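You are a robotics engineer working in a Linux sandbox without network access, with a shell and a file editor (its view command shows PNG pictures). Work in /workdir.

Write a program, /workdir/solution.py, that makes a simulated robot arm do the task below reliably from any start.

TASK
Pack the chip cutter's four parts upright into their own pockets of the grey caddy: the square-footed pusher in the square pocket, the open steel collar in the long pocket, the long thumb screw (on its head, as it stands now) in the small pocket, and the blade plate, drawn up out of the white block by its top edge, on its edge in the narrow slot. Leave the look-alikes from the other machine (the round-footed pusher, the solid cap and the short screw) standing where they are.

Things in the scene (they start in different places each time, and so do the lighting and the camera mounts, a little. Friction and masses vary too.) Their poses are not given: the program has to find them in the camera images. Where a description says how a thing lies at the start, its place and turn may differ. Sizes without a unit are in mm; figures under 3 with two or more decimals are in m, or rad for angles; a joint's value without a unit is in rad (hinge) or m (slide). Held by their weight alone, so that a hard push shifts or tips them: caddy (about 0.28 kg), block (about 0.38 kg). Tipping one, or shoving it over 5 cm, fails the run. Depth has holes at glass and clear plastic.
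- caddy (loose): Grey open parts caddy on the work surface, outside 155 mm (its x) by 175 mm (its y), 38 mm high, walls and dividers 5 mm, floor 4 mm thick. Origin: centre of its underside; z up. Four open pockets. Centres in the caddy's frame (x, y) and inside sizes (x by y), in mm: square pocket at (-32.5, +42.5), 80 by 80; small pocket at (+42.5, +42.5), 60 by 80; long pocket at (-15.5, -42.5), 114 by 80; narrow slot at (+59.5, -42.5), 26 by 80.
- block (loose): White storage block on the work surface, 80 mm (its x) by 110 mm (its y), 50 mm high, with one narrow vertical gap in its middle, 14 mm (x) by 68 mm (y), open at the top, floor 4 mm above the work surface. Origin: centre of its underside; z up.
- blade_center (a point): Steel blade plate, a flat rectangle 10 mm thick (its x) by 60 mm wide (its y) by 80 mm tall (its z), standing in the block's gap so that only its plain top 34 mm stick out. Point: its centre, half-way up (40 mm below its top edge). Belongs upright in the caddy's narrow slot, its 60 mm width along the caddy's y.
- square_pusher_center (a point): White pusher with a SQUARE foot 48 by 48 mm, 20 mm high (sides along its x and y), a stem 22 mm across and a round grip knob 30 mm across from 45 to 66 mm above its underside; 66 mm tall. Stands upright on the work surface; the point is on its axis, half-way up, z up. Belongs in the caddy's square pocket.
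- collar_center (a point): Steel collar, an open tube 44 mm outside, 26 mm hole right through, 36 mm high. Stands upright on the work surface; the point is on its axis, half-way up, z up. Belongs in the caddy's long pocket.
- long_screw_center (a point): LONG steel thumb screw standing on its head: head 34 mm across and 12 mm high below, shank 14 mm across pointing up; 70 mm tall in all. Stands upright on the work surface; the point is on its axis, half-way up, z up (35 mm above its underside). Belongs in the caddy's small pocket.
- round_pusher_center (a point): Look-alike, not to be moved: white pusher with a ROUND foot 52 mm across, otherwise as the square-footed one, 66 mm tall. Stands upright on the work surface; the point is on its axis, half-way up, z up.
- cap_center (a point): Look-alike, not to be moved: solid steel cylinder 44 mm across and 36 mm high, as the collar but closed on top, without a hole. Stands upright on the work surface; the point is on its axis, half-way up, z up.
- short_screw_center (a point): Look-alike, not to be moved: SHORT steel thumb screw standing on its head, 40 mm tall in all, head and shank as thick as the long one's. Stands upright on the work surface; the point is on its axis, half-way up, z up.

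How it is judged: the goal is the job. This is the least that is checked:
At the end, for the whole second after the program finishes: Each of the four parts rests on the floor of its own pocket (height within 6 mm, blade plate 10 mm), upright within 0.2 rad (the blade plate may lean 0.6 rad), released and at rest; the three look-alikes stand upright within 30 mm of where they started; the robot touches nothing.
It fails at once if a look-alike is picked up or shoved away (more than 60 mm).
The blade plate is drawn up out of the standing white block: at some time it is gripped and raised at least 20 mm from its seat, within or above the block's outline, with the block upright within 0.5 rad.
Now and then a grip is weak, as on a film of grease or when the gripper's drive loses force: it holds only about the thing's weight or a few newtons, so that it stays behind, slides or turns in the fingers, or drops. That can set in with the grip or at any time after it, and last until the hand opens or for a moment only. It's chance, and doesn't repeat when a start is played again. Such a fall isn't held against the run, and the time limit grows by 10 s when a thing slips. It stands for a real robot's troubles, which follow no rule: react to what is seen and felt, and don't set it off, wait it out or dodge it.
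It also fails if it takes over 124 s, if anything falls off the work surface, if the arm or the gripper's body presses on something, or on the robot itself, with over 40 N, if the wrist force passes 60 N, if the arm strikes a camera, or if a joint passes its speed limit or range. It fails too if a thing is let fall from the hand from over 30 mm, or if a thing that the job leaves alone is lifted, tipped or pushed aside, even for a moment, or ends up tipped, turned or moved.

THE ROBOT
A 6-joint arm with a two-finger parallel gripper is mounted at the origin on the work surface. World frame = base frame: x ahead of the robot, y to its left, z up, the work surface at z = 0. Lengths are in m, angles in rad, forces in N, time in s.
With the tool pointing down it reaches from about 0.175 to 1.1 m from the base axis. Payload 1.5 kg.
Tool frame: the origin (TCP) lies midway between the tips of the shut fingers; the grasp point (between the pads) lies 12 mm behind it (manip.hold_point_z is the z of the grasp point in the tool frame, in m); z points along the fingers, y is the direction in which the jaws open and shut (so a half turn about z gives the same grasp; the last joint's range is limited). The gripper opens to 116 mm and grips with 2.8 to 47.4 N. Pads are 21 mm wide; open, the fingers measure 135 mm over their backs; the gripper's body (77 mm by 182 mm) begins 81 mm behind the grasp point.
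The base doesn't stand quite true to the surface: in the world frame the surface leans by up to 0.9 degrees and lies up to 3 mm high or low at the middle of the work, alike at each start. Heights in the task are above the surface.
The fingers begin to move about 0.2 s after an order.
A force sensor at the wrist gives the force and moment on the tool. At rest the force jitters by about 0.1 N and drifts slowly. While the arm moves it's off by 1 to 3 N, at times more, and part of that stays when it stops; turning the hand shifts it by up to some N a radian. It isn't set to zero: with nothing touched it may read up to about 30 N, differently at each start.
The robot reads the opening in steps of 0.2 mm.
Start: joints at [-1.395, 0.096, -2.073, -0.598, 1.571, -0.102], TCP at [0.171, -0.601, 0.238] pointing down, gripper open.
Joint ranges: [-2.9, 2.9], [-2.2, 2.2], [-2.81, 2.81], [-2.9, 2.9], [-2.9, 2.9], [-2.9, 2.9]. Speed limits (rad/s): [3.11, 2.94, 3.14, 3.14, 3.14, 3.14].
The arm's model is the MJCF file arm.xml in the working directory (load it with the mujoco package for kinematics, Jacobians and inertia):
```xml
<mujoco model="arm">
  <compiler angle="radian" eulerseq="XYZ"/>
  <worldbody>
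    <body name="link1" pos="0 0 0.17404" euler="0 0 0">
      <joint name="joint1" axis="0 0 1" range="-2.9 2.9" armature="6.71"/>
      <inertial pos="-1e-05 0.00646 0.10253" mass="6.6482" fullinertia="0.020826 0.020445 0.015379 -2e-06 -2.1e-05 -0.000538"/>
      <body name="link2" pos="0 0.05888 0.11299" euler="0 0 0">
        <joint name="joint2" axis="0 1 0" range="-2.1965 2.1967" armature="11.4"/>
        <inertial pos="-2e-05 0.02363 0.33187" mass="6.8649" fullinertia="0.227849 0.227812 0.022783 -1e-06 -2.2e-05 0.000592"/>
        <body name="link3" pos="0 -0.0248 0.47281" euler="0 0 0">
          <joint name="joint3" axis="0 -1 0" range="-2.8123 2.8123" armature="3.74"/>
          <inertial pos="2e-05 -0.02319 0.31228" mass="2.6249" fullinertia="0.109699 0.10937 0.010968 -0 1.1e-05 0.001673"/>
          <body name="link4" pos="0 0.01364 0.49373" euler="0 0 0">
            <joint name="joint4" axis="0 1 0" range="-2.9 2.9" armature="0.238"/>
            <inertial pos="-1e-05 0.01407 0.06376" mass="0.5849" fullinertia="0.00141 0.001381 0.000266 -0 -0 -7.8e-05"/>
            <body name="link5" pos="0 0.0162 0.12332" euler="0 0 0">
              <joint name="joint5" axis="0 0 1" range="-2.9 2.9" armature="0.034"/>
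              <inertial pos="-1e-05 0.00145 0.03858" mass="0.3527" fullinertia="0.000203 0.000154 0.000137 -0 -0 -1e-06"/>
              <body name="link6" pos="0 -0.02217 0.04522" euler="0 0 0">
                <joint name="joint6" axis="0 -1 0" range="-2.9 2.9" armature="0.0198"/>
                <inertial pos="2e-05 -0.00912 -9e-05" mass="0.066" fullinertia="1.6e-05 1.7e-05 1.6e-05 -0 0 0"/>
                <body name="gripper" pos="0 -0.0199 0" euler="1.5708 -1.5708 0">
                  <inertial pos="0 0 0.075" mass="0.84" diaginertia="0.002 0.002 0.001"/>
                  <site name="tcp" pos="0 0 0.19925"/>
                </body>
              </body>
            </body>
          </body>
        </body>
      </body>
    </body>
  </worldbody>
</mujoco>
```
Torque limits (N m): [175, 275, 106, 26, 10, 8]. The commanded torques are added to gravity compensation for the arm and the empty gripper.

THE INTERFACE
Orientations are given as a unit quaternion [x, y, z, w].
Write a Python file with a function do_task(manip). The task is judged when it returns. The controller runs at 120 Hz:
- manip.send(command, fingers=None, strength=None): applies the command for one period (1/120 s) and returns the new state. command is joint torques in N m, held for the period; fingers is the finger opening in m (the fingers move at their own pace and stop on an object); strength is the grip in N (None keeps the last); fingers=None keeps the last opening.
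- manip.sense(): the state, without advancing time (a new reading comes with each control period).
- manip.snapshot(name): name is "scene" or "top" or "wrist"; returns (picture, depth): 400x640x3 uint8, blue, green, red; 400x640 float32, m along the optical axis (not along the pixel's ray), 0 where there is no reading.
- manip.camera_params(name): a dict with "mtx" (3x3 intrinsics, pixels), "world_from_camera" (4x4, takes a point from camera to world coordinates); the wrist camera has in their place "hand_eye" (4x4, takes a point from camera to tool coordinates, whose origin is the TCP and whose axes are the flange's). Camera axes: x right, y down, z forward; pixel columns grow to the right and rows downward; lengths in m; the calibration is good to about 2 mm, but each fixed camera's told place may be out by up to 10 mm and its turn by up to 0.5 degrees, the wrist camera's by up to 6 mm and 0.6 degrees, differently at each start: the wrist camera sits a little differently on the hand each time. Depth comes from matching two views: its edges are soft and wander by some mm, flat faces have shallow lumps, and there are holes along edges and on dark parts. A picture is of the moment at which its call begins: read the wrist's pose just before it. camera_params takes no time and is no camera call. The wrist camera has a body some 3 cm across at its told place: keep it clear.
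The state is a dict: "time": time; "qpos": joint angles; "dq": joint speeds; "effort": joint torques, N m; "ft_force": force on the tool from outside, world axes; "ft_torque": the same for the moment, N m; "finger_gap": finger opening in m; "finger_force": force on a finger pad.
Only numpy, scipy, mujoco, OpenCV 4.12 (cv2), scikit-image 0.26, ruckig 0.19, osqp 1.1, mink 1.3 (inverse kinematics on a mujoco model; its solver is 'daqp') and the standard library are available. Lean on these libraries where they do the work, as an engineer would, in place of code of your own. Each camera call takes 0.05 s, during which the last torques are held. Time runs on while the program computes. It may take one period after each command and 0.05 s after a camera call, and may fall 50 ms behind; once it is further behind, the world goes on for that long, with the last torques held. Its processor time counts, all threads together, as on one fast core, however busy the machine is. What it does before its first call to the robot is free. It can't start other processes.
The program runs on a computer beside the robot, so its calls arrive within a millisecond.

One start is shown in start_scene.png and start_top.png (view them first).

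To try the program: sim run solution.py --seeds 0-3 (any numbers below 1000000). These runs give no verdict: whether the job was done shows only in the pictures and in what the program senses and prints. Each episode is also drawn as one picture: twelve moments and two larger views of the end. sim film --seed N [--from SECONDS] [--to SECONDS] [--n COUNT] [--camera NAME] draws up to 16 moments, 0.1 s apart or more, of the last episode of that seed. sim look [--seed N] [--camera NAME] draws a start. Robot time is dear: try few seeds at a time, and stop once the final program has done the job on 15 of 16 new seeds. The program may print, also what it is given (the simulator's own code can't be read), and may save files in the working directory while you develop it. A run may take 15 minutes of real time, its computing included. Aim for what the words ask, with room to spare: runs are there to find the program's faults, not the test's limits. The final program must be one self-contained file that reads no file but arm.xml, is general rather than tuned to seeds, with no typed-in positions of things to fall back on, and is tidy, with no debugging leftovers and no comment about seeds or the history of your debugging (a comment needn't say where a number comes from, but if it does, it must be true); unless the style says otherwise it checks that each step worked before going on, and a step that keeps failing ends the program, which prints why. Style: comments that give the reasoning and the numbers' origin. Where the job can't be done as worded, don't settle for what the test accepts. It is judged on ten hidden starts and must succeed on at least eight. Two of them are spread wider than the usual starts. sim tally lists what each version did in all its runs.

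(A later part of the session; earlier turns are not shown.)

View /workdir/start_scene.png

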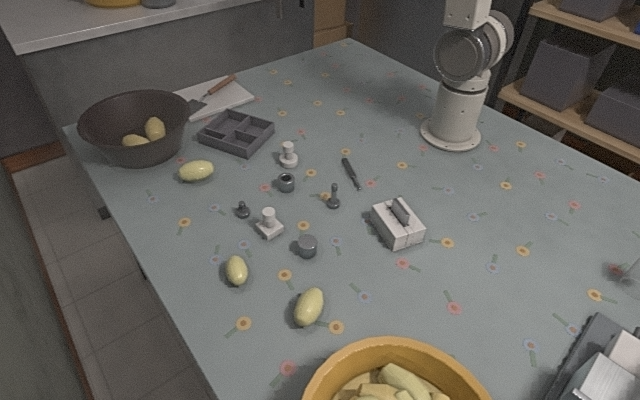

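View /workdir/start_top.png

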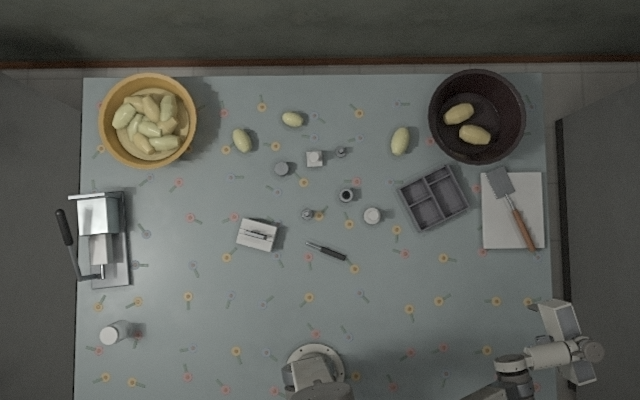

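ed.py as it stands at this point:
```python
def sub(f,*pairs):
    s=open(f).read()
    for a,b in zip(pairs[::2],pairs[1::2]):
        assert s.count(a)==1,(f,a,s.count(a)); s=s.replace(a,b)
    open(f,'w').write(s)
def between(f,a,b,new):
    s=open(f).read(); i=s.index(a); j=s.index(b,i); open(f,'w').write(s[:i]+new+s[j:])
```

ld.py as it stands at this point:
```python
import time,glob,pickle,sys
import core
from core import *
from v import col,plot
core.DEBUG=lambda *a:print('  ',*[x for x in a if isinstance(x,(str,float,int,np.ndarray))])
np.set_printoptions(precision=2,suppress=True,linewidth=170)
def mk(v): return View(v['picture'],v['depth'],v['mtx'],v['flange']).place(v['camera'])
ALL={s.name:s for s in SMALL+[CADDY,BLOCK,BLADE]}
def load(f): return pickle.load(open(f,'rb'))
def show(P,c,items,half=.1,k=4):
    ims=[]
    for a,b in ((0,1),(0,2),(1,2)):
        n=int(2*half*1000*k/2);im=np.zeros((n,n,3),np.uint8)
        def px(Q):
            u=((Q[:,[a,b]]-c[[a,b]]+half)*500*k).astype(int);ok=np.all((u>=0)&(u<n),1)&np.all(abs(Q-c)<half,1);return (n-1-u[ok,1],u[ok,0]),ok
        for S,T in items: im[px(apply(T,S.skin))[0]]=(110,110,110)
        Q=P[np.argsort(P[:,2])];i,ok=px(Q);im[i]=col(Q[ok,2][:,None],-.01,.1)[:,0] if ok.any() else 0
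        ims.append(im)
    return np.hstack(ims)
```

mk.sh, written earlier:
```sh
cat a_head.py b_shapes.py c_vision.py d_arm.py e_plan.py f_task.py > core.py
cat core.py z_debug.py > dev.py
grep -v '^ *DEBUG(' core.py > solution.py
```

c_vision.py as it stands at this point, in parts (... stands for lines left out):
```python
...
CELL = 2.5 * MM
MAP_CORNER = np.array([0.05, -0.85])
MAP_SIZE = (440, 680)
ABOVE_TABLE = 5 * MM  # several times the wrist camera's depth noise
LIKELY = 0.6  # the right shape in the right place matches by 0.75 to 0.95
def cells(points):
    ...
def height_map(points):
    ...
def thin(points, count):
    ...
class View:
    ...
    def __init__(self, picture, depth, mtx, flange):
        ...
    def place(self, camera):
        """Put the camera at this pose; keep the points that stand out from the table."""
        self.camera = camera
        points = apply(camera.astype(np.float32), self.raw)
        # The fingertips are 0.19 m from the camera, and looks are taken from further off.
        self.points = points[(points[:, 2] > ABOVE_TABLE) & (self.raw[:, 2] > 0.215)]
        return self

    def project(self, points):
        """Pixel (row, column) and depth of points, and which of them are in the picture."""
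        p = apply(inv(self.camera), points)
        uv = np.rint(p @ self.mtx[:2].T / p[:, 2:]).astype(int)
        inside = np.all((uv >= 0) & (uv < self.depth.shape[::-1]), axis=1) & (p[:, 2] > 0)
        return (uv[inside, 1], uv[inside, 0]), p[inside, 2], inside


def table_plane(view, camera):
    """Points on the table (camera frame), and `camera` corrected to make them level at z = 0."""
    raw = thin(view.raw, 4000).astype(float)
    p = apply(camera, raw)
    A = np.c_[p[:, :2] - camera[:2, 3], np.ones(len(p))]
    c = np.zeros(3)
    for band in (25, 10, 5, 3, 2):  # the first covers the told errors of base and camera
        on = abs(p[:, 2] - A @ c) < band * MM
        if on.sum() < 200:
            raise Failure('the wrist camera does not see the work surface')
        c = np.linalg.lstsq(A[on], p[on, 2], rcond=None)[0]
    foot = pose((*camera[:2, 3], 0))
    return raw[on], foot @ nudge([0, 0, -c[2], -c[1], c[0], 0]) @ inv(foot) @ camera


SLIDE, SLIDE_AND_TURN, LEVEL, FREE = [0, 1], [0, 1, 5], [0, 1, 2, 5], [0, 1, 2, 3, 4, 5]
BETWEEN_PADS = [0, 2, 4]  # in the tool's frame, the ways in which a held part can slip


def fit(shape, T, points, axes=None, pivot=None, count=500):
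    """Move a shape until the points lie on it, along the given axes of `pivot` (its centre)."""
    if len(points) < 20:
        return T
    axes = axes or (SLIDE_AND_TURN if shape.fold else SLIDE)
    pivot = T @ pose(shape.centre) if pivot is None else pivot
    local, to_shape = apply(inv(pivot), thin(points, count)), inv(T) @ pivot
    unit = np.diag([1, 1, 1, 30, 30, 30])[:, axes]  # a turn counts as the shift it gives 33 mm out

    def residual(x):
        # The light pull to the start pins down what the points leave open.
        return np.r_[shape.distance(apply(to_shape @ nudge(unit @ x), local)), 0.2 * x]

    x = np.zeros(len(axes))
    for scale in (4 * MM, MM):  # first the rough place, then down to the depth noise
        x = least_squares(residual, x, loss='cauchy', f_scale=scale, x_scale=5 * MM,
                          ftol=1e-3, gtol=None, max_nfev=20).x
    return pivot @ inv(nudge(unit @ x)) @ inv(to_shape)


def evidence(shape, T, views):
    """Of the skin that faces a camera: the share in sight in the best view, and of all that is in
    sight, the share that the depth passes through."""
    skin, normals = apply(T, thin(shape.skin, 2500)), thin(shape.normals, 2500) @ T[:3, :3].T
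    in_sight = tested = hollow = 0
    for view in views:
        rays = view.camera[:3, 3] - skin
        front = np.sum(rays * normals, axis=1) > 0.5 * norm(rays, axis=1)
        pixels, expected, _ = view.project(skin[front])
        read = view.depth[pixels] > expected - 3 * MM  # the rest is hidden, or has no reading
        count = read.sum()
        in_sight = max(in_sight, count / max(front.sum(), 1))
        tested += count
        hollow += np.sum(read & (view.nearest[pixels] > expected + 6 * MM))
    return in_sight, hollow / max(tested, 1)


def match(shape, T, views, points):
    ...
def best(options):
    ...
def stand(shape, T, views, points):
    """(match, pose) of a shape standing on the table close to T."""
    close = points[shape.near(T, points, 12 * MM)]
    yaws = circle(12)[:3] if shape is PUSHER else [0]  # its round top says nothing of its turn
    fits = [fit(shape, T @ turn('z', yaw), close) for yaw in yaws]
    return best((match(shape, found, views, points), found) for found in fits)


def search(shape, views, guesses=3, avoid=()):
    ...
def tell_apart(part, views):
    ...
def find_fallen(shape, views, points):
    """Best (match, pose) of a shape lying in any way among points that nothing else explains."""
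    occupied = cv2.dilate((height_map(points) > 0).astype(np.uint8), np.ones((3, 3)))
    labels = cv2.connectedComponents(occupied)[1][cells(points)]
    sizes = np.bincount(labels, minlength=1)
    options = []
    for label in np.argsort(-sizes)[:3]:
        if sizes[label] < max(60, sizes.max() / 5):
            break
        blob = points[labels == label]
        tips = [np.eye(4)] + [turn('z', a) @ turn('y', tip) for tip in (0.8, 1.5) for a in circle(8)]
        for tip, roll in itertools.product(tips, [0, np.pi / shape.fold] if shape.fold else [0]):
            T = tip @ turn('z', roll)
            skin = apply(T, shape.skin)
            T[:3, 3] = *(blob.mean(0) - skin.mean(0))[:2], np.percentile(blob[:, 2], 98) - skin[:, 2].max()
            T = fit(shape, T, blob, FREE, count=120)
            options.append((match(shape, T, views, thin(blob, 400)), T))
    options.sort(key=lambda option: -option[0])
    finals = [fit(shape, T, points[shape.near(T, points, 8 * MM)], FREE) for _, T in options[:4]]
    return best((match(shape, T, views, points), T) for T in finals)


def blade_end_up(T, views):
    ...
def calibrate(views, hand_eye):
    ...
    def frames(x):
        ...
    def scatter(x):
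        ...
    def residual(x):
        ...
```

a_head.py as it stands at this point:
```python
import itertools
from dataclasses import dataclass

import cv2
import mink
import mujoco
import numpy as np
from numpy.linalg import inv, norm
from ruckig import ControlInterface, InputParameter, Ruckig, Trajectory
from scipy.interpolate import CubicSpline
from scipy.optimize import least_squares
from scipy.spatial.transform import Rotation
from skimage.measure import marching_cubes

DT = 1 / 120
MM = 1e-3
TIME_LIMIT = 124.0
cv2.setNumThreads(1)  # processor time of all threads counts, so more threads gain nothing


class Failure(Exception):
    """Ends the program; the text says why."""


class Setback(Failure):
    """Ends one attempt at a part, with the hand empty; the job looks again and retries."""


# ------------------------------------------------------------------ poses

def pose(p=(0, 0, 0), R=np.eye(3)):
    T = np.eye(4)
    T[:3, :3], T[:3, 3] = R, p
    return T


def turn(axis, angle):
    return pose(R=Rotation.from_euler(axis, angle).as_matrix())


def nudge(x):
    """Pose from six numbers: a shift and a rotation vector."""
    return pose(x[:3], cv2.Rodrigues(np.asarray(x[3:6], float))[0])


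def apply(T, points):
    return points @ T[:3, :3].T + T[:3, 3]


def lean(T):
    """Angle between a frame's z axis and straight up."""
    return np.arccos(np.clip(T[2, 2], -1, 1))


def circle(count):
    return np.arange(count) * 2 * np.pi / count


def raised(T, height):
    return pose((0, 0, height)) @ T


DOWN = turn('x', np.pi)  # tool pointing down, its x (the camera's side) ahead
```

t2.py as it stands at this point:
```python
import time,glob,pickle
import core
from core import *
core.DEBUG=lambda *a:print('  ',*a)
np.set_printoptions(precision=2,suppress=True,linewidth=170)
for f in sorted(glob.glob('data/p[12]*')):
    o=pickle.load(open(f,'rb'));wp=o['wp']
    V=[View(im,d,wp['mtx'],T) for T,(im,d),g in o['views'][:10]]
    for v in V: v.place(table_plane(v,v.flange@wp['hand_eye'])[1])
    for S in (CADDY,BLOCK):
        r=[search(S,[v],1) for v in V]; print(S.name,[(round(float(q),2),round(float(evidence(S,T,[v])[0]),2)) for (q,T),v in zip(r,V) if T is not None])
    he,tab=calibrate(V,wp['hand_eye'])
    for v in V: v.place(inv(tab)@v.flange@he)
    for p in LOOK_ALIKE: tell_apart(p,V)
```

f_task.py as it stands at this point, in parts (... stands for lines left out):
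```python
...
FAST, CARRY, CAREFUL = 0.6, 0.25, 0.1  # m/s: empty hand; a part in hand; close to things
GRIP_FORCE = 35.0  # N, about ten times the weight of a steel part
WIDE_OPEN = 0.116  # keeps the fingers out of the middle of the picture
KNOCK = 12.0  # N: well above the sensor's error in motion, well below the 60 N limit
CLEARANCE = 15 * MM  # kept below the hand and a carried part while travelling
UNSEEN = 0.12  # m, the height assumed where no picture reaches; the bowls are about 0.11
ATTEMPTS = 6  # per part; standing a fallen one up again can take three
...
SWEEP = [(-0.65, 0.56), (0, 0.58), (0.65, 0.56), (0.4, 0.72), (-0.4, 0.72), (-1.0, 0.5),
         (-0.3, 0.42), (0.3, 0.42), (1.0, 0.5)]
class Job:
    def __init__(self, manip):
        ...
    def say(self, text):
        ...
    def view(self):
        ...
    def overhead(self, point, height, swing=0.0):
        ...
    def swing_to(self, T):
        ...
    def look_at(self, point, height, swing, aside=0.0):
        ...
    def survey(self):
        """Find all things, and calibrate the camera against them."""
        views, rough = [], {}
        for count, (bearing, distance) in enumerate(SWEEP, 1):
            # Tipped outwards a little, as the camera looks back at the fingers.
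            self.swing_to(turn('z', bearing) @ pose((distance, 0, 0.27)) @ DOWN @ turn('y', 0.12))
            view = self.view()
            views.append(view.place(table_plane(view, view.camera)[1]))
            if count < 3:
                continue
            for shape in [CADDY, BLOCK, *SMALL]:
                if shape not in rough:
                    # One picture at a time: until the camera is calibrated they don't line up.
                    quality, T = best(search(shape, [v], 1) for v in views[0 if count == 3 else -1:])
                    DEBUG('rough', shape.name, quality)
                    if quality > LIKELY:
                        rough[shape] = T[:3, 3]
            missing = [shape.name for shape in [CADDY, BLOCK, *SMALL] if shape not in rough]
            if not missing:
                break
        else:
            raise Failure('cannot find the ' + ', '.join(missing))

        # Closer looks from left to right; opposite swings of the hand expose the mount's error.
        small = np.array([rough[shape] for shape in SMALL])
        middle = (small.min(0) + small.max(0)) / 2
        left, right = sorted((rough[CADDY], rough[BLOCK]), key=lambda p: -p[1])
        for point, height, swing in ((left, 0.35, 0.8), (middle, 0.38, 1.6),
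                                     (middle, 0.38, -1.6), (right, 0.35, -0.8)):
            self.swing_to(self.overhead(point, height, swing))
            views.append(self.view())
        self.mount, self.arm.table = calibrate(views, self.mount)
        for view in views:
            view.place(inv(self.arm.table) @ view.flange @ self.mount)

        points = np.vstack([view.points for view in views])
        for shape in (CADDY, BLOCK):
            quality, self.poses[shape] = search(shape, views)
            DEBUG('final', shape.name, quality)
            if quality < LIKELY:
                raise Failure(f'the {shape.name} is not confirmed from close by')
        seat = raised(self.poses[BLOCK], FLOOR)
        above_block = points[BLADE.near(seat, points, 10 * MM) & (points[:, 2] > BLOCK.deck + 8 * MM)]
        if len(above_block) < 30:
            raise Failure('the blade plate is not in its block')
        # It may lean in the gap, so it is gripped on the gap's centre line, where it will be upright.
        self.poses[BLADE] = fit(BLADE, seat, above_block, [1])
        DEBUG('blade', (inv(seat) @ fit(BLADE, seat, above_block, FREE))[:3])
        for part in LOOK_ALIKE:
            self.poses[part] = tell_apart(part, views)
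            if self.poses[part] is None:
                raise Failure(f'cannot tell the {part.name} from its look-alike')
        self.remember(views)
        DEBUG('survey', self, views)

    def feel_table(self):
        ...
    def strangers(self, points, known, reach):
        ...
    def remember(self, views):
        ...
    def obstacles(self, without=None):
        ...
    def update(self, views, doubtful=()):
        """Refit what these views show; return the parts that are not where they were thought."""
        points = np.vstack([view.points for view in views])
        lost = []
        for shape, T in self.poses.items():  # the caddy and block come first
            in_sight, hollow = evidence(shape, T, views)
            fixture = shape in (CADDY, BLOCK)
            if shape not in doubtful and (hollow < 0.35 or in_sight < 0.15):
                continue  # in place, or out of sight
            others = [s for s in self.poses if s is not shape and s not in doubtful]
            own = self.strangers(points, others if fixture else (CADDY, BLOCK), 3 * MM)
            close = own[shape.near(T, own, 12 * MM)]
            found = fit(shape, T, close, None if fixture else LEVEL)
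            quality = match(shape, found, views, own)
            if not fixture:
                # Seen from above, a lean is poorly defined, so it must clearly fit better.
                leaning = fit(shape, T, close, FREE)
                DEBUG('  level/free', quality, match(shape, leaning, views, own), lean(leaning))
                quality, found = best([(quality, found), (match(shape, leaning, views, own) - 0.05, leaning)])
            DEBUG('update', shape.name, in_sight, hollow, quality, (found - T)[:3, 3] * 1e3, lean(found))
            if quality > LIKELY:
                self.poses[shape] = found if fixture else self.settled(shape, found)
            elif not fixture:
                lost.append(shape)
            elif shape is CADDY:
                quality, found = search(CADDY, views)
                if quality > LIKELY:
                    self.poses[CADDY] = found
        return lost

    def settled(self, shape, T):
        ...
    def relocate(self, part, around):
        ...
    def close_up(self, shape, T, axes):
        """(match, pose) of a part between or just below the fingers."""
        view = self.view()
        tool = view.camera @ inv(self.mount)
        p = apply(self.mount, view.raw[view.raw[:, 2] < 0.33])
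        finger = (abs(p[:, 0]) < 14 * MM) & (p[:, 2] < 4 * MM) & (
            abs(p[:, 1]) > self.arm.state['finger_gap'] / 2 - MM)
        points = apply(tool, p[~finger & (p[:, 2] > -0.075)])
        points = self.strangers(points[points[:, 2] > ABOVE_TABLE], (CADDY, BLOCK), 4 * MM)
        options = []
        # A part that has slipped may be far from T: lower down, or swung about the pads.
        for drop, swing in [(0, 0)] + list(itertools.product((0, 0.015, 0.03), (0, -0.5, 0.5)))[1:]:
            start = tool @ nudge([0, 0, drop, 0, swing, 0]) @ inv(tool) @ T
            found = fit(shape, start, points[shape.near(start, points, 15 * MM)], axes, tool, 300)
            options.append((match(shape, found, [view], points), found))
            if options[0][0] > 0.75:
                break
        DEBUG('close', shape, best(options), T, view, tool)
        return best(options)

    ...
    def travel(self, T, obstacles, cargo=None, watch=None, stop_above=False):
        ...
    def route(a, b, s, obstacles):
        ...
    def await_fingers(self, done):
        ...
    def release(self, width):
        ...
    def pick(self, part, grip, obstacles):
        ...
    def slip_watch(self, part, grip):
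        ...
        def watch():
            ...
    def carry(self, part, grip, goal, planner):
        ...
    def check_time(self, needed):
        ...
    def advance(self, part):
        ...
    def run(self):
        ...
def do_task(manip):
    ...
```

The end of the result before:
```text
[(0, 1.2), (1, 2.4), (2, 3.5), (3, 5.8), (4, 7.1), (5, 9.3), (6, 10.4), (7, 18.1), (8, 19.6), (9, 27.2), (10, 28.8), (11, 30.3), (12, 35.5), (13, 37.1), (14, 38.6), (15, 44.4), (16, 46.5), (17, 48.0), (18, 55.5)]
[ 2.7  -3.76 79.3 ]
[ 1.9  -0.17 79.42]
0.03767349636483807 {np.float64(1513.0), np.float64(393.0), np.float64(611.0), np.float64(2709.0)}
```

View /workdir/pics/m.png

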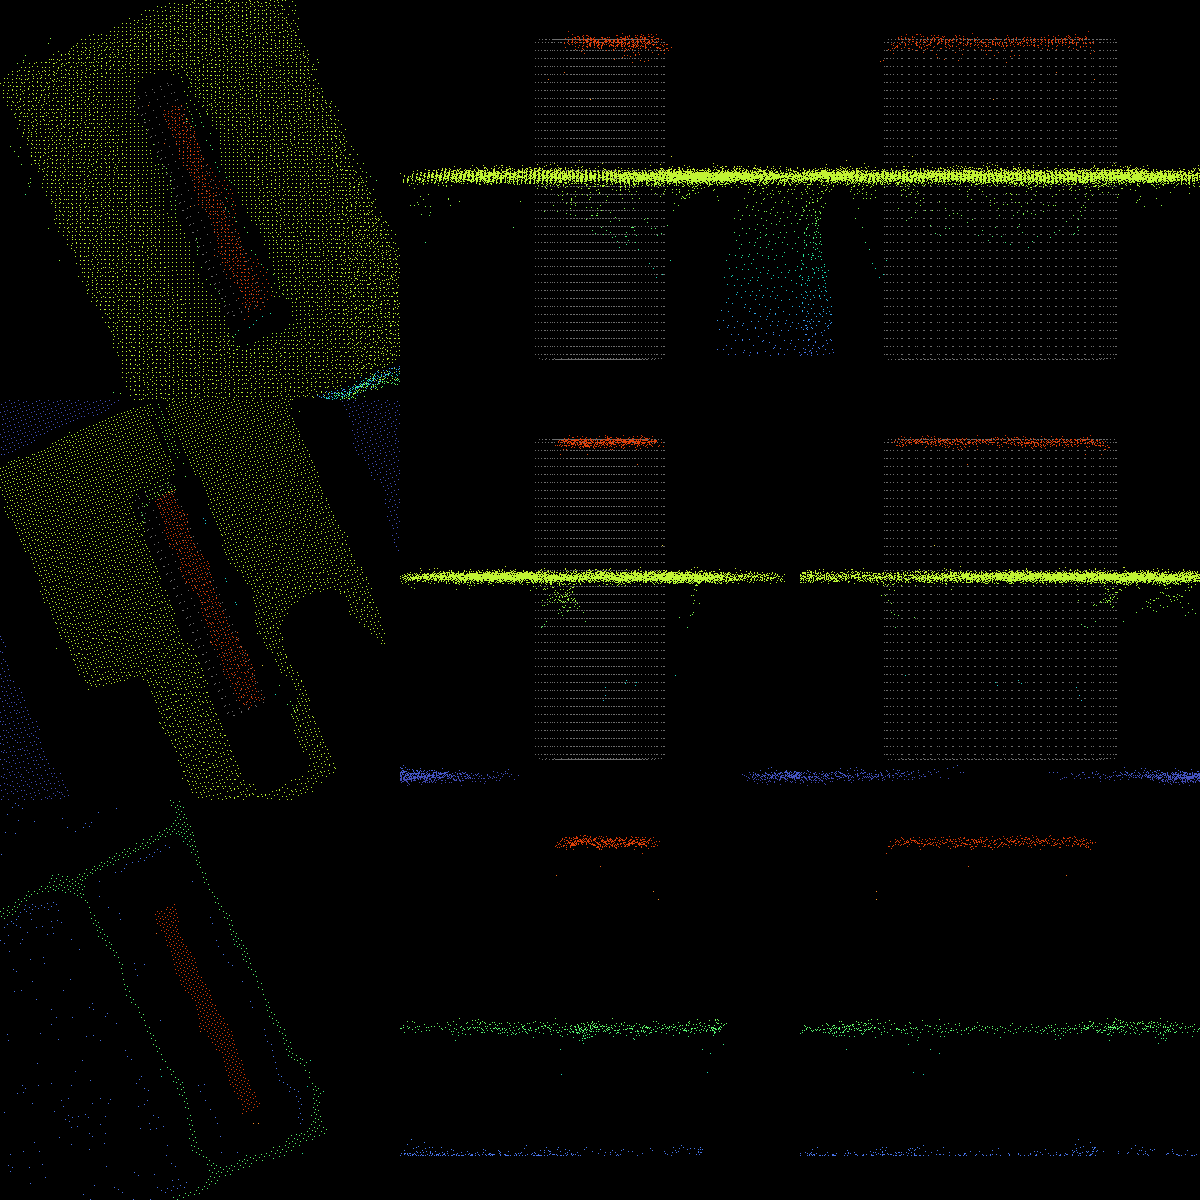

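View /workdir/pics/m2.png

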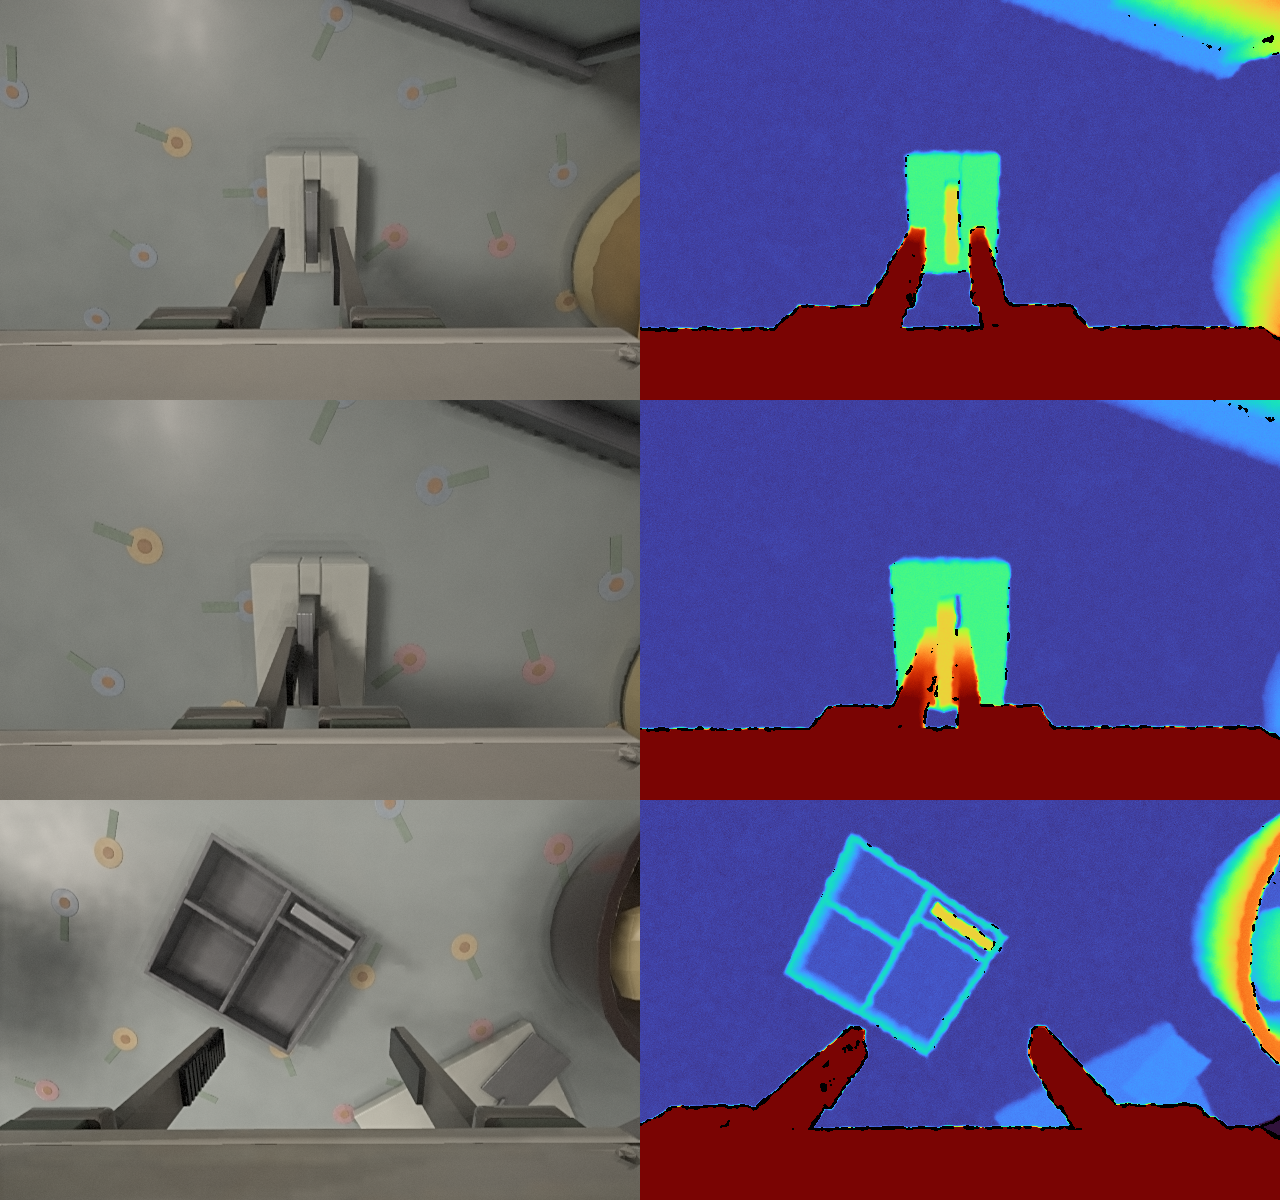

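```bash
cd /workdir; python - <<'E'
from ed import *
between('c_vision.py',"def fit(shape","def evidence",'''def fit(shape, T, points, axes=None, views=(), pivot=None, count=500):
    """Move a shape until the points lie on it, along the given axes of `pivot` (its centre).

    Points on a flat top leave a few mm of sideways play. With `views`, the shape
    is also kept out of the space that they show to be empty, which centres it.
    """
    if len(points) < 20:
        return T
    axes = axes or (SLIDE_AND_TURN if shape.fold else SLIDE)
    pivot = T @ pose(shape.centre) if pivot is None else pivot
    local, to_shape = apply(inv(pivot), thin(points, count)), inv(T) @ pivot
    unit = np.diag([1, 1, 1, 30, 30, 30])[:, axes]  # a turn counts as the shift it gives 33 mm out
    outlines = [(view, skin) for view in views if len(skin := view.facing(shape, T)) > 20]
    outlines = [(view, thin(skin, count // len(outlines))) for view, skin in outlines]

    def moved(x):
        return pivot @ inv(to_shape @ nudge(unit @ x))

    def residual(x, outlines):
        overhang = [OVER * view.overhang(apply(moved(x), skin)) for view, skin in outlines]
        # The light pull to the start pins down what is left open.
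        return np.concatenate([shape.distance(apply(to_shape @ nudge(unit @ x), local)), 0.2 * x, *overhang])

    x = np.zeros(len(axes))
    for scale, used in ((4 * MM, []), (MM, outlines)):  # first the rough place, then down to the noise
        x = least_squares(residual, x, args=[used], loss='cauchy', f_scale=scale, x_scale=5 * MM,
                          ftol=1e-3, gtol=None, max_nfev=20).x
    return moved(x)


''')
between('c_vision.py',"    def project(self","def table_plane",'''    def project(self, points):
        """Pixel (row, column) and depth of points, and which of them are in the picture."""
        p = apply(inv(self.camera), points)
        uv = np.rint(p @ self.mtx[:2].T / p[:, 2:]).astype(int)
        inside = np.all((uv >= 0) & (uv < self.depth.shape[::-1]), axis=1) & (p[:, 2] > 0)
        return (uv[inside, 1], uv[inside, 0]), p[inside, 2], inside

    def facing(self, shape, T):
        """The points of a shape's skin (its own frame) that face the camera within 60 degrees."""
        skin, normals = shape.skin[:3000], shape.normals[:3000]
        rays = apply(inv(T), self.camera[:3, 3]) - skin
        return skin[np.sum(rays * normals, axis=1) > 0.5 * norm(rays, axis=1)]

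    def overhang(self, points):
        """How far the depth passes beyond each point, up to 30 mm."""
        p = apply(inv(self.camera), points)
        uv = p @ self.mtx[:2].T / p[:, 2:]
        return np.clip(map_coordinates(self.depth, uv.T[::-1], float, order=1) - p[:, 2], 0, 30 * MM)


''')
sub('c_vision.py',"""    skin, normals = apply(T, thin(shape.skin, 2500)), thin(shape.normals, 2500) @ T[:3, :3].T
""","","""        rays = view.camera[:3, 3] - skin
        front = np.sum(rays * normals, axis=1) > 0.5 * norm(rays, axis=1)
        pixels, expected, _ = view.project(skin[front])
""","""        skin = view.facing(shape, T)
        pixels, expected, _ = view.project(apply(T, skin))
""","max(front.sum(), 1)","max(len(skin), 1)","BETWEEN_PADS = [","OVER = 0.1\nBETWEEN_PADS = [")
sub('a_head.py',"from scipy.optimize","from scipy.ndimage import map_coordinates\nfrom scipy.optimize")
E
sh mk.sh; cat > t4.py <<'E'
from ld import *
core.DEBUG=lambda *a:0
DS=[]
for f in sorted(glob.glob('data/p[12]*')):
    o=pickle.load(open(f,'rb'));wp=o['wp']
    V=[View(im,d,wp['mtx'],T) for T,(im,d),g in o['views'][:10]]
    he,tab=calibrate(V,wp['hand_eye'])
    for v in V: v.place(inv(tab)@v.flange@he)
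    P=np.vstack([v.points for v in V])
    ps={S:search(S,V)[1] for S in [CADDY,BLOCK]}; ps.update({S:tell_apart(S,V) for S in LOOK_ALIKE}); ps[BLADE]=raised(ps[BLOCK],FLOOR)
    DS.append((V,ps))
for w in (0,.03,.1,.2,.4):
    core.OVER=w;E={};t=time.time();n=0
    for V,ps in DS:
        for S,T in ps.items():
            r=[]
            for v in V:
                if evidence(S,T,[v])[0]>(.25 if S is BLADE else .6):
                    p=v.points[S.near(T,v.points,.01)]
                    if S is BLADE:p=p[p[:,2]>.058]
                    if len(p)>30: r.append(fit(S,T,p,None,[v])[:2,3]);n+=1
            if len(r)>1:E.setdefault(S.name,[]).extend(norm(r-np.mean(r,0),axis=1)*1e3)
    print(w,round((time.time()-t)/n,3),{k[:8]:(round(float(np.mean(e)),2),round(float(max(e)),1)) for k,e in E.items()})
E
python t4.py
```

```text
0 0.005 {'caddy': (0.46, 0.9), 'square-f': (1.19, 2.4), 'collar': (1.01, 2.7), 'long scr': (0.88, 2.6), 'blade pl': (1.6, 5.8), 'block': (0.94, 2.1)}
0.03 0.005 {'caddy': (0.42, 0.9), 'square-f': (1.1, 2.4), 'collar': (0.92, 2.5), 'long scr': (0.86, 2.6), 'blade pl': (1.47, 5.3), 'block': (0.73, 1.0)}
0.1 0.006 {'caddy': (0.32, 0.7), 'square-f': (0.88, 2.5), 'collar': (0.77, 2.4), 'long scr': (0.82, 2.5), 'blade pl': (1.4, 5.2), 'block': (0.63, 1.3)}
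0.2 0.006 {'caddy': (0.36, 0.8), 'square-f': (0.84, 2.5), 'collar': (0.76, 2.4), 'long scr': (0.81, 2.5), 'blade pl': (1.73, 4.9), 'block': (0.72, 1.5)}
0.4 0.006 {'caddy': (0.38, 0.8), 'square-f': (0.93, 2.7), 'collar': (0.77, 2.4), 'long scr': (0.85, 2.6), 'blade pl': (1.54, 3.9), 'block': (0.98, 1.8)}
```

```bash
cd /workdir; python - <<'E'
from ed import *
sub('c_vision.py',"OVER = 0.1\n","","        overhang = [OVER * view","        # Across a blurred edge the depth falls some 7 mm for each mm sideways.\n        overhang = [0.15 * view",
"""fit(shape, T @ turn('z', yaw), close) for""","""fit(shape, T @ turn('z', yaw), close, views=views) for""",
"8 * MM)], FREE) for","8 * MM)], FREE, views) for")
sub('f_task.py',"above_block, [1])","above_block, [1], views)","        DEBUG('blade', (inv(seat) @ fit(BLADE, seat, above_block, FREE))[:3])\n","",
"None if fixture else LEVEL)","None if fixture else LEVEL, views)","close, FREE)","close, FREE, views)","axes, tool, 300)","axes, [view], tool, 300)",
"(CADDY, BLOCK), 3 * MM)","(CADDY, BLOCK), 4.5 * MM)")
E
sh mk.sh; sim run dev.py --seeds 2-5
```

```text
seed 2: stopped at 82.48 s: the program stopped with an error, or used up its computing time (82.48 s, 5.95 s of it while the program computed)
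  peaks (forces smoothed over 0.04 s; joint_speed as a share of its limit): {'wrist_N': 17.08, 'joint_speed': 0.7}
  printed:
    Traceback (most recent call last):
      File "/workdir/dev.py", line 1247, in do_task
        n='data/run_%05d.pkl'%(abs(_D['log'][0][13]*1e4+_D['log'][0][14]*777)%1e5); _D['log']=np.array(_D['log']); print(n); _pk.dump(_D,open(n,'wb'))
                                                                                                                             ~~~~~~~~^^^^^^^^^^^^^^^^^
    OSError: [Errno 27] File too large
       [10.5] calib [ -0.23  -6.09   2.84  -0.39  -4.18  -4.31 -11.21 -12.29  -4.19] 23 6 [0.42 1.38 3.04]
       [10.5] final caddy 0.98
       [10.5] final block 0.96
       [10.5] pair square-footed pusher 1.92 1.79
       [10.5] pair collar 1.89 1.42
       [10.5] pair long screw 1.89 1.61
       [15.0] touch 7.13 [ 471.24 -348.71   -4.95]
      15.0 s  moving the blade plate
       [15.0] plan blade plate cost 1.0 open 30.0 hold [-0.  0. 56.] tilts 0.0 0.0 goal [400.89 303.79   4.  ] 0.0
       [16.9] close blade plate 0.93 [ 0.86  0.72 -0.  ] [-0. -0.  0.]
       [18.2] grip 9.9 34.99
       [23.4] down True [0.58 0.61 0.12] [-3.3  -3.59  0.67]
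       [25.2] update caddy 0.78 0.0 0.99 [-0.53 -0.09  0.  ] 0.0
       [25.2]   level/free 0.97 0.76 0.2
       [25.2] update blade plate 0.89 0.05 0.97 [0.23 0.66 0.29] 0.0
      25.2 s  moving the long screw
       [25.2] plan long screw cost 1.0 open 34.0 hold [ 0. -0. 25.] tilts 0.0 0.0 goal [418.75 388.27   4.  ] 0.0
       [26.6] close long screw 0.97 [0.46 0.1  0.  ] [0. 0. 0.]
       [27.9] grip 13.28 35.0
       [31.7] down True [ 0.01  0.27 -0.19] [-2.11 -3.32 -3.11]
       [33.8] update caddy 0.83 0.01 0.98 [-0.99 -0.36  0.  ] 0.0
       [33.8]   level/free 1.0 1.0 0.01
       [33.8] update long screw 0.72 0.01 1.0 [-0.27  0.7   0.09] 0.0
      33.8 s  moving the square-footed pusher
       [33.8] plan square-footed pusher cost 1.0 open 50.0 hold [ 0.  0. 31.] tilts 0.0 0.0 goal [348.9  417.98   4.  ] 0.0
       [36.0] close square-footed pusher 0.99 [0.12 1.26 0.  ] [0. 0. 0.]
       [37.4] grip 28.8 35.0
       [43.1] down True [ 0.19  0.32 -0.26] [-2.64 -4.38 -0.67]
       [45.0] update caddy 0.73 0.01 0.99 [ 1.85 -0.87  0.  ] 0.0
       [45.0]   level/free 0.98 0.98 0.0
       [45.0] update square-footed pusher 0.69 0.04 0.98 [0.9  0.94 0.18] 0.0
      45.0 s  moving the collar
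       [45.0] plan collar cost 1.0 open 64.0 hold [ 0. -0.  8.] tilts 0.0 0.0 goal [332.33 332.5    4.  ] 0.0
       [47.4] close collar 0.98 [-0.75 -0.68 -0.  ] [-0. -0.  0.]
       [48.7] grip 43.42 35.0
      48.9 s  collar: the way leaves the range of the joints
       [51.9] update caddy 0 0.0 0.0 [0. 0. 0.] 0.0
       [51.9]   level/free 0.97 0.97 0.01
       [51.9] update collar 1.0 0.08 0.97 [-0.51 -2.1  -0.12] 0.0
      51.9 s  moving the collar
       [51.9] plan collar cost 1.0 open 64.0 hold [ 0. -0.  8.] tilts 0.0 0.0 goal [332.33 332.5    4.  ] 0.0
       [53.4] close collar 0.97 [1.27 0.51 0.  ] [-0.  0.  0.]
       [54.8] grip 42.52 35.0
      54.9 s  collar: the way leaves the range of the joints
       [58.0] update caddy 0 0.0 0.0 [0. 0. 0.] 0.0
       [58.0]   level/free 0.94 0.94 0.01
       [58.0] update collar 1.0 0.09 0.94 [1.08 0.88 0.18] 0.0
      58.0 s  moving the collar
       [58.0] plan collar cost 1.0 open 64.0 hold [ 0. -0.  8.] tilts 0.0 0.0 goal [332.33 332.5    4.  ] 0.0
       [59.5] close collar 0.98 [ 1.2  -0.04 -0.  ] [-0.  0. -0.]
       [60.9] grip 42.52 35.0
      61.0 s  collar: the way leaves the range of the joints
       [64.1] update caddy 0 0.0 0.0 [0. 0. 0.] 0.0
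       [64.1]   level/free 0.97 0.97 0.01
       [64.1] update collar 0.99 0.11 0.97 [ 1.58 -0.86 -0.04] 0.0
      64.1 s  moving the collar
       [64.1] plan collar cost 1.0 open 64.0 hold [ 0. -0.  8.] tilts 0.0 0.0 goal [332.33 332.5    4.  ] 0.0
       [65.6] close collar 0.98 [1.22 0.07 0.  ] [ 0. -0.  0.]
       [66.9] grip 42.52 35.0
      67.1 s  collar: the way leaves the range of the joints
       [70.1] update caddy 0 0.0 0.0 [0. 0. 0.] 0.0
       [70.1]   level/free 0.96 0.96 0.01
       [70.1] update collar 1.0 0.3 0.96 [ 0.94 -5.79 -0.03] 0.0
      70.1 s  moving the collar
       [70.1] plan collar cost 1.0 open 64.0 hold [ 0. -0.  8.] tilts 0.0 0.0 goal [332.33 332.5    4.  ] 0.0
       [71.6] close collar 0.98 [ 1.31  0.39 -0.  ] [-0. -0.  0.]
       [73.0] grip 42.52 35.0
      73.1 s  collar: the way leaves the range of the joints
       [76.2] update caddy 0 0.0 0.0 [0. 0. 0.] 0.0
       [76.2]   level/free 0.95 0.95 0.01
       [76.2] update collar 1.0 0.09 0.95 [ 0.73 -0.13 -0.  ] 0.0
      76.2 s  moving the collar
       [76.2] plan collar cost 1.0 open 64.0 hold [-0. -0.  8.] tilts 0.0 0.0 goal [332.33 332.5    4.  ] 0.0
       [77.5] close collar 0.97 [ 1.36 -0.28  0.  ] [ 0.  0. -0.]
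       [78.9] grip 43.65 35.0
      79.0 s  collar: the way leaves the range of the joints
       [82.0] update caddy 0 0.0 0.0 [0. 0. 0.] 0.0
       [82.0]   level/free 0.96 0.96 0.02
       [82.0] update collar 1.0 0.13 0.96 [ 1.59 -1.18 -0.12] 0.0
      82.0 s  giving up: the collar is not packed after 6 attempts
    data/run_05071.pkl
seed 3: ran (66.83 s, 4.09 s of it while the program computed)
  peaks (forces smoothed over 0.04 s; joint_speed as a share of its limit): {'wrist_N': 19.82, 'joint_speed': 0.7}
  printed:
       [10.4] calib [ -0.68  -1.64   7.67   2.22   4.18   0.86 -12.06 -12.53  -4.23] 23 6 [0.44 1.71 2.44]
       [10.4] final caddy 0.98
       [10.4] final block 0.96
       [10.4] pair square-footed pusher 1.94 1.78
       [10.4] pair collar 1.85 1.38
       [10.4] pair long screw 1.86 1.64
       [15.3] touch 7.85 [291.26 361.23 -15.36]
      15.3 s  moving the blade plate
       [15.3] plan blade plate cost 1.0 open 30.0 hold [-0.  0. 56.] tilts 0.0 0.0 goal [ 508.75 -306.46    4.  ] 0.0
       [17.0] close blade plate 0.93 [-0.76  0.31  0.  ] [0. 0. 0.]
       [18.3] grip 9.9 34.9
       [24.1] down True [ 0.69 -0.32  0.16] [ 1.59  1.46 10.14]
       [26.0] update caddy 0.85 0.01 0.99 [-0.66  1.81  0.  ] 0.0
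       [26.0]   level/free 0.73 0.76 0.14
       [26.0] update blade plate 0.93 0.07 0.73 [-1.52  1.03  0.78] 0.0
      26.0 s  moving the long screw
       [26.0] plan long screw cost 1.0 open 34.0 hold [ 0. -0. 25.] tilts 0.0 0.0 goal [ 484.24 -221.27    4.  ] 0.0
       [27.9] close long screw 0.99 [ 0.01 -1.59  0.  ] [ 0.  0. -0.]
       [29.2] grip 13.28 35.0
       [29.6] moved 0.96 517
       [29.8] close long screw 1.0 [-1.16  0.    2.87] [0.03 0.   0.  ]
      29.8 s  the long screw has moved in the fingers
       [31.6] down True [0.23 0.12 1.98] [2.55 0.59 6.64]
       [35.1] update caddy 0 0.0 0.0 [0. 0. 0.] 0.0
       [35.1]   level/free 0.98 0.98 0.01
       [35.1] update long screw 0.82 0.01 0.98 [-0.75  0.8   0.38] 0.0
      35.1 s  moving the long screw
       [35.1] plan long screw cost 1.0 open 34.0 hold [-0. -0. 25.] tilts 0.0 0.0 goal [ 484.24 -221.27    4.  ] 0.0
       [36.7] close long screw 1.0 [ 0.55 -0.17  0.  ] [ 0. -0.  0.]
       [38.0] grip 13.28 35.0
       [42.5] down True [ 0.23 -0.1   0.19] [2.14 1.21 8.36]
       [44.6] update caddy 0.82 0.0 0.98 [ 0.4 -1.   0. ] 0.0
       [44.6]   level/free 0.96 0.93 0.01
       [44.6] update long screw 0.72 0.06 0.96 [ 0.44 -0.59  0.49] 0.0
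      44.6 s  moving the square-footed pusher
       [44.6] plan square-footed pusher cost 1.0 open 50.0 hold [ 0. -0. 31.] tilts 0.0 0.0 goal [ 409.85 -228.44    4.  ] 0.0
       [45.8] close square-footed pusher 0.98 [0.33 0.81 0.  ] [0. 0. 0.]
       [47.2] grip 28.8 35.0
       [50.7] down True [ 0.28  0.07 -0.09] [2.95 1.38 6.6 ]
       [52.6] update caddy 0.73 0.0 0.99 [0.48 0.15 0.  ] 0.0
       [52.6]   level/free 0.96 0.96 0.01
       [52.6] update square-footed pusher 0.71 0.03 0.96 [ 0.35 -0.12  0.51] 0.0
      52.6 s  moving the collar
       [52.6] plan collar cost 1.0 open 64.0 hold [ 0. -0.  8.] tilts 0.0 0.0 goal [ 434.28 -311.58    4.  ] 0.0
       [54.4] close collar 0.98 [-0.42 -1.12 -0.  ] [-0.  0.  0.]
       [55.7] grip 43.42 35.0
       [61.6] down False [ 0.03  0.32 -5.82] [ 3.6  -0.33  0.67]
       [65.3] update caddy 0.56 0.0 0.96 [-1.43  1.07  0.  ] 0.0
       [65.3]   level/free 0.98 0.99 0.01
       [65.3] update collar 1.0 0.01 0.98 [-0.13 -0.24  0.25] 0.0
      65.3 s  all four parts are seen standing in their pockets
    data/run_35898.pkl
seed 4: ran (54.72 s, 3.64 s of it while the program computed)
  peaks (forces smoothed over 0.04 s; joint_speed as a share of its limit): {'wrist_N': 16.62, 'joint_speed': 0.7}
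  printed:
       [10.3] calib [  0.12   1.74   0.04   2.9    0.12   4.97  -9.17 -12.51  -4.35] 21 6 [0.16 0.85 1.5 ]
       [10.3] final caddy 0.97
       [10.3] final block 0.95
       [10.3] pair square-footed pusher 1.94 1.79
       [10.3] pair collar 1.9 1.4
       [10.3] pair long screw 1.91 1.68
       [14.9] touch 4.94 [ 431.24 -318.71   -3.31]
      14.9 s  moving the blade plate
       [14.9] plan blade plate cost 1.0 open 30.0 hold [ 0. -0. 56.] tilts 0.0 0.0 goal [662.42 212.59   4.  ] 0.0
       [16.8] close blade plate 0.94 [-1.3   0.75 -0.  ] [0. 0. 0.]
       [18.2] grip 9.9 34.94
       [24.0] down True [0.51 0.49 0.25] [-9.77 -0.14  3.25]
       [25.9] update caddy 0.86 0.01 0.99 [ 0.26 -0.11  0.  ] 0.0
       [25.9]   level/free 0.91 0.78 0.12
       [25.9] update blade plate 0.94 0.05 0.91 [1.21 1.89 0.07] 0.0
      25.9 s  moving the long screw
       [25.9] plan long screw cost 1.0 open 34.0 hold [ 0. -0. 25.] tilts 0.0 0.0 goal [681.78 297.3    4.  ] 0.0
       [27.8] close long screw 0.98 [ 0.15 -0.51 -0.  ] [0. 0. 0.]
       [29.1] grip 13.28 35.0
       [34.0] down True [-0.03  0.16  0.02] [-9.43 -1.42  1.73]
       [36.0] update caddy 0.83 0.03 0.96 [-0.15  0.71  0.  ] 0.0
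       [36.0]   level/free 0.9 0.91 0.01
       [36.0] update long screw 0.75 0.03 0.9 [ 2.14 -0.69  0.01] 0.0
      36.0 s  moving the square-footed pusher
       [36.0] plan square-footed pusher cost 1.0 open 50.0 hold [ 0. -0. 31.] tilts 0.0 0.0 goal [613.43 328.4    4.  ] 0.0
       [37.7] close square-footed pusher 0.96 [-0.08 -0.23  0.  ] [-0. -0.  0.]
       [39.1] grip 28.8 35.0
       [43.3] down True [ 0.22  0.57 -0.03] [-10.3   -1.42   5.86]
       [45.1] update caddy 0.75 0.01 0.99 [ 0.29 -0.3   0.  ] 0.0
       [45.1]   level/free 0.94 0.94 0.0
       [45.1] update square-footed pusher 0.74 0.07 0.94 [0.36 0.4  0.05] 0.0
      45.1 s  moving the collar
       [45.1] plan collar cost 1.0 open 64.0 hold [ 0. -0.  8.] tilts 0.0 0.0 goal [594.47 243.43   4.  ] 0.0
       [46.3] close collar 0.95 [-0.21  0.41 -0.  ] [-0. -0.  0.]
       [47.7] grip 42.98 35.0
       [51.5] down True [ 0.05  0.49 -0.05] [-7.91 -0.26  2.2 ]
       [53.3] update caddy 0.64 0.01 0.98 [-0.5   0.17  0.  ] 0.0
       [53.3]   level/free 0.9 0.92 0.0
       [53.3] update collar 0.99 0.06 0.9 [-0.38 -0.41  0.08] 0.0
      53.3 s  all four parts are seen standing in their pockets
    data/run_91348.pkl
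seed 5: ran (55.18 s, 3.78 s of it while the program computed)
  peaks (forces smoothed over 0.04 s; joint_speed as a share of its limit): {'wrist_N': 17.88, 'joint_speed': 0.7}
  printed:
       [10.3] calib [ -1.84   3.33   4.25  -0.34   0.07  -4.84 -10.59 -12.53  -4.56] 25 6 [0.19 0.73 1.1 ]
       [10.3] final caddy 0.98
       [10.3] final block 0.97
       [10.3] pair square-footed pusher 1.95 1.78
       [10.3] pair collar 1.9 1.37
       [10.3] pair long screw 1.95 1.63
       [15.3] touch 6.27 [331.26 301.24 -12.85]
      15.3 s  moving the blade plate
       [15.3] plan blade plate cost 1.0 open 30.0 hold [-0.  0. 56.] tilts 0.0 0.0 goal [ 454.15 -293.24    4.  ] 0.0
       [17.0] close blade plate 0.93 [-0.29 -0.26  0.  ] [-0. -0.  0.]
       [18.3] grip 9.9 35.0
       [23.9] down True [ 0.69 -0.47  0.21] [-0.04 -8.26  9.75]
       [25.7] update caddy 0.85 0.0 0.99 [-0.47  0.18  0.  ] 0.0
       [25.7]   level/free 0.93 0.89 0.06
       [25.7] update blade plate 0.97 0.09 0.93 [ 1.29  1.68 -0.04] 0.0
      25.7 s  moving the long screw
       [25.7] plan long screw cost 1.0 open 34.0 hold [ 0.  0. 25.] tilts 0.0 0.0 goal [ 455.48 -206.19    4.  ] 0.0
       [27.7] close long screw 0.99 [-0.42  0.12  0.  ] [ 0. -0.  0.]
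       [29.1] grip 13.28 35.0
       [33.5] down True [ 0.29 -0.05 -0.15] [ 0.68 -8.87  5.71]
       [35.7] update caddy 0.84 0.01 0.98 [0.5 0.4 0. ] 0.0
       [35.7]   level/free 0.96 0.97 0.01
       [35.7] update long screw 0.7 0.02 0.96 [-0.99  1.97 -0.11] 0.0
      35.7 s  moving the square-footed pusher
       [35.7] plan square-footed pusher cost 1.0 open 50.0 hold [ 0. -0. 31.] tilts 0.0 0.0 goal [ 382.62 -189.79    4.  ] 0.0
       [37.2] close square-footed pusher 0.97 [-1.  -0.5  0. ] [0. 0. 0.]
       [38.5] grip 28.8 35.0
       [42.9] down True [ 0.1  -0.04 -0.09] [ 0.46 -8.47  5.72]
       [44.7] update caddy 0.7 0.01 0.99 [-0.46 -0.64  0.  ] 0.0
       [44.7]   level/free 0.96 0.93 0.01
       [44.7] update square-footed pusher 0.72 0.06 0.96 [-0.61 -0.93  0.07] 0.0
      44.7 s  moving the collar
       [44.7] plan collar cost 1.0 open 64.0 hold [ 0. -0.  8.] tilts 0.0 0.0 goal [ 380.46 -276.91    4.  ] 0.0
       [46.3] close collar 0.98 [ 0.98 -1.07  0.  ] [0. 0. 0.]
       [47.7] grip 43.88 35.0
       [51.9] down True [ 0.21 -0.12 -0.04] [ 1.88 -8.98  4.29]
       [53.7] update caddy 0.59 0.0 0.99 [0.14 0.19 0.  ] 0.0
       [53.7]   level/free 0.94 0.94 0.01
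       [53.7] update collar 0.97 0.08 0.94 [-0.45  0.04  0.03] 0.0
      53.7 s  all four parts are seen standing in their pockets
    data/run_09133.pkl
seed 2 drawn, picture: /workdir/pics/film_12_2.png
seed 3 drawn, picture: /workdir/pics/film_12_3.png
seed 4 drawn, picture: /workdir/pics/film_12_4.png
seed 5 drawn, picture: /workdir/pics/film_12_5.png
4 run
```

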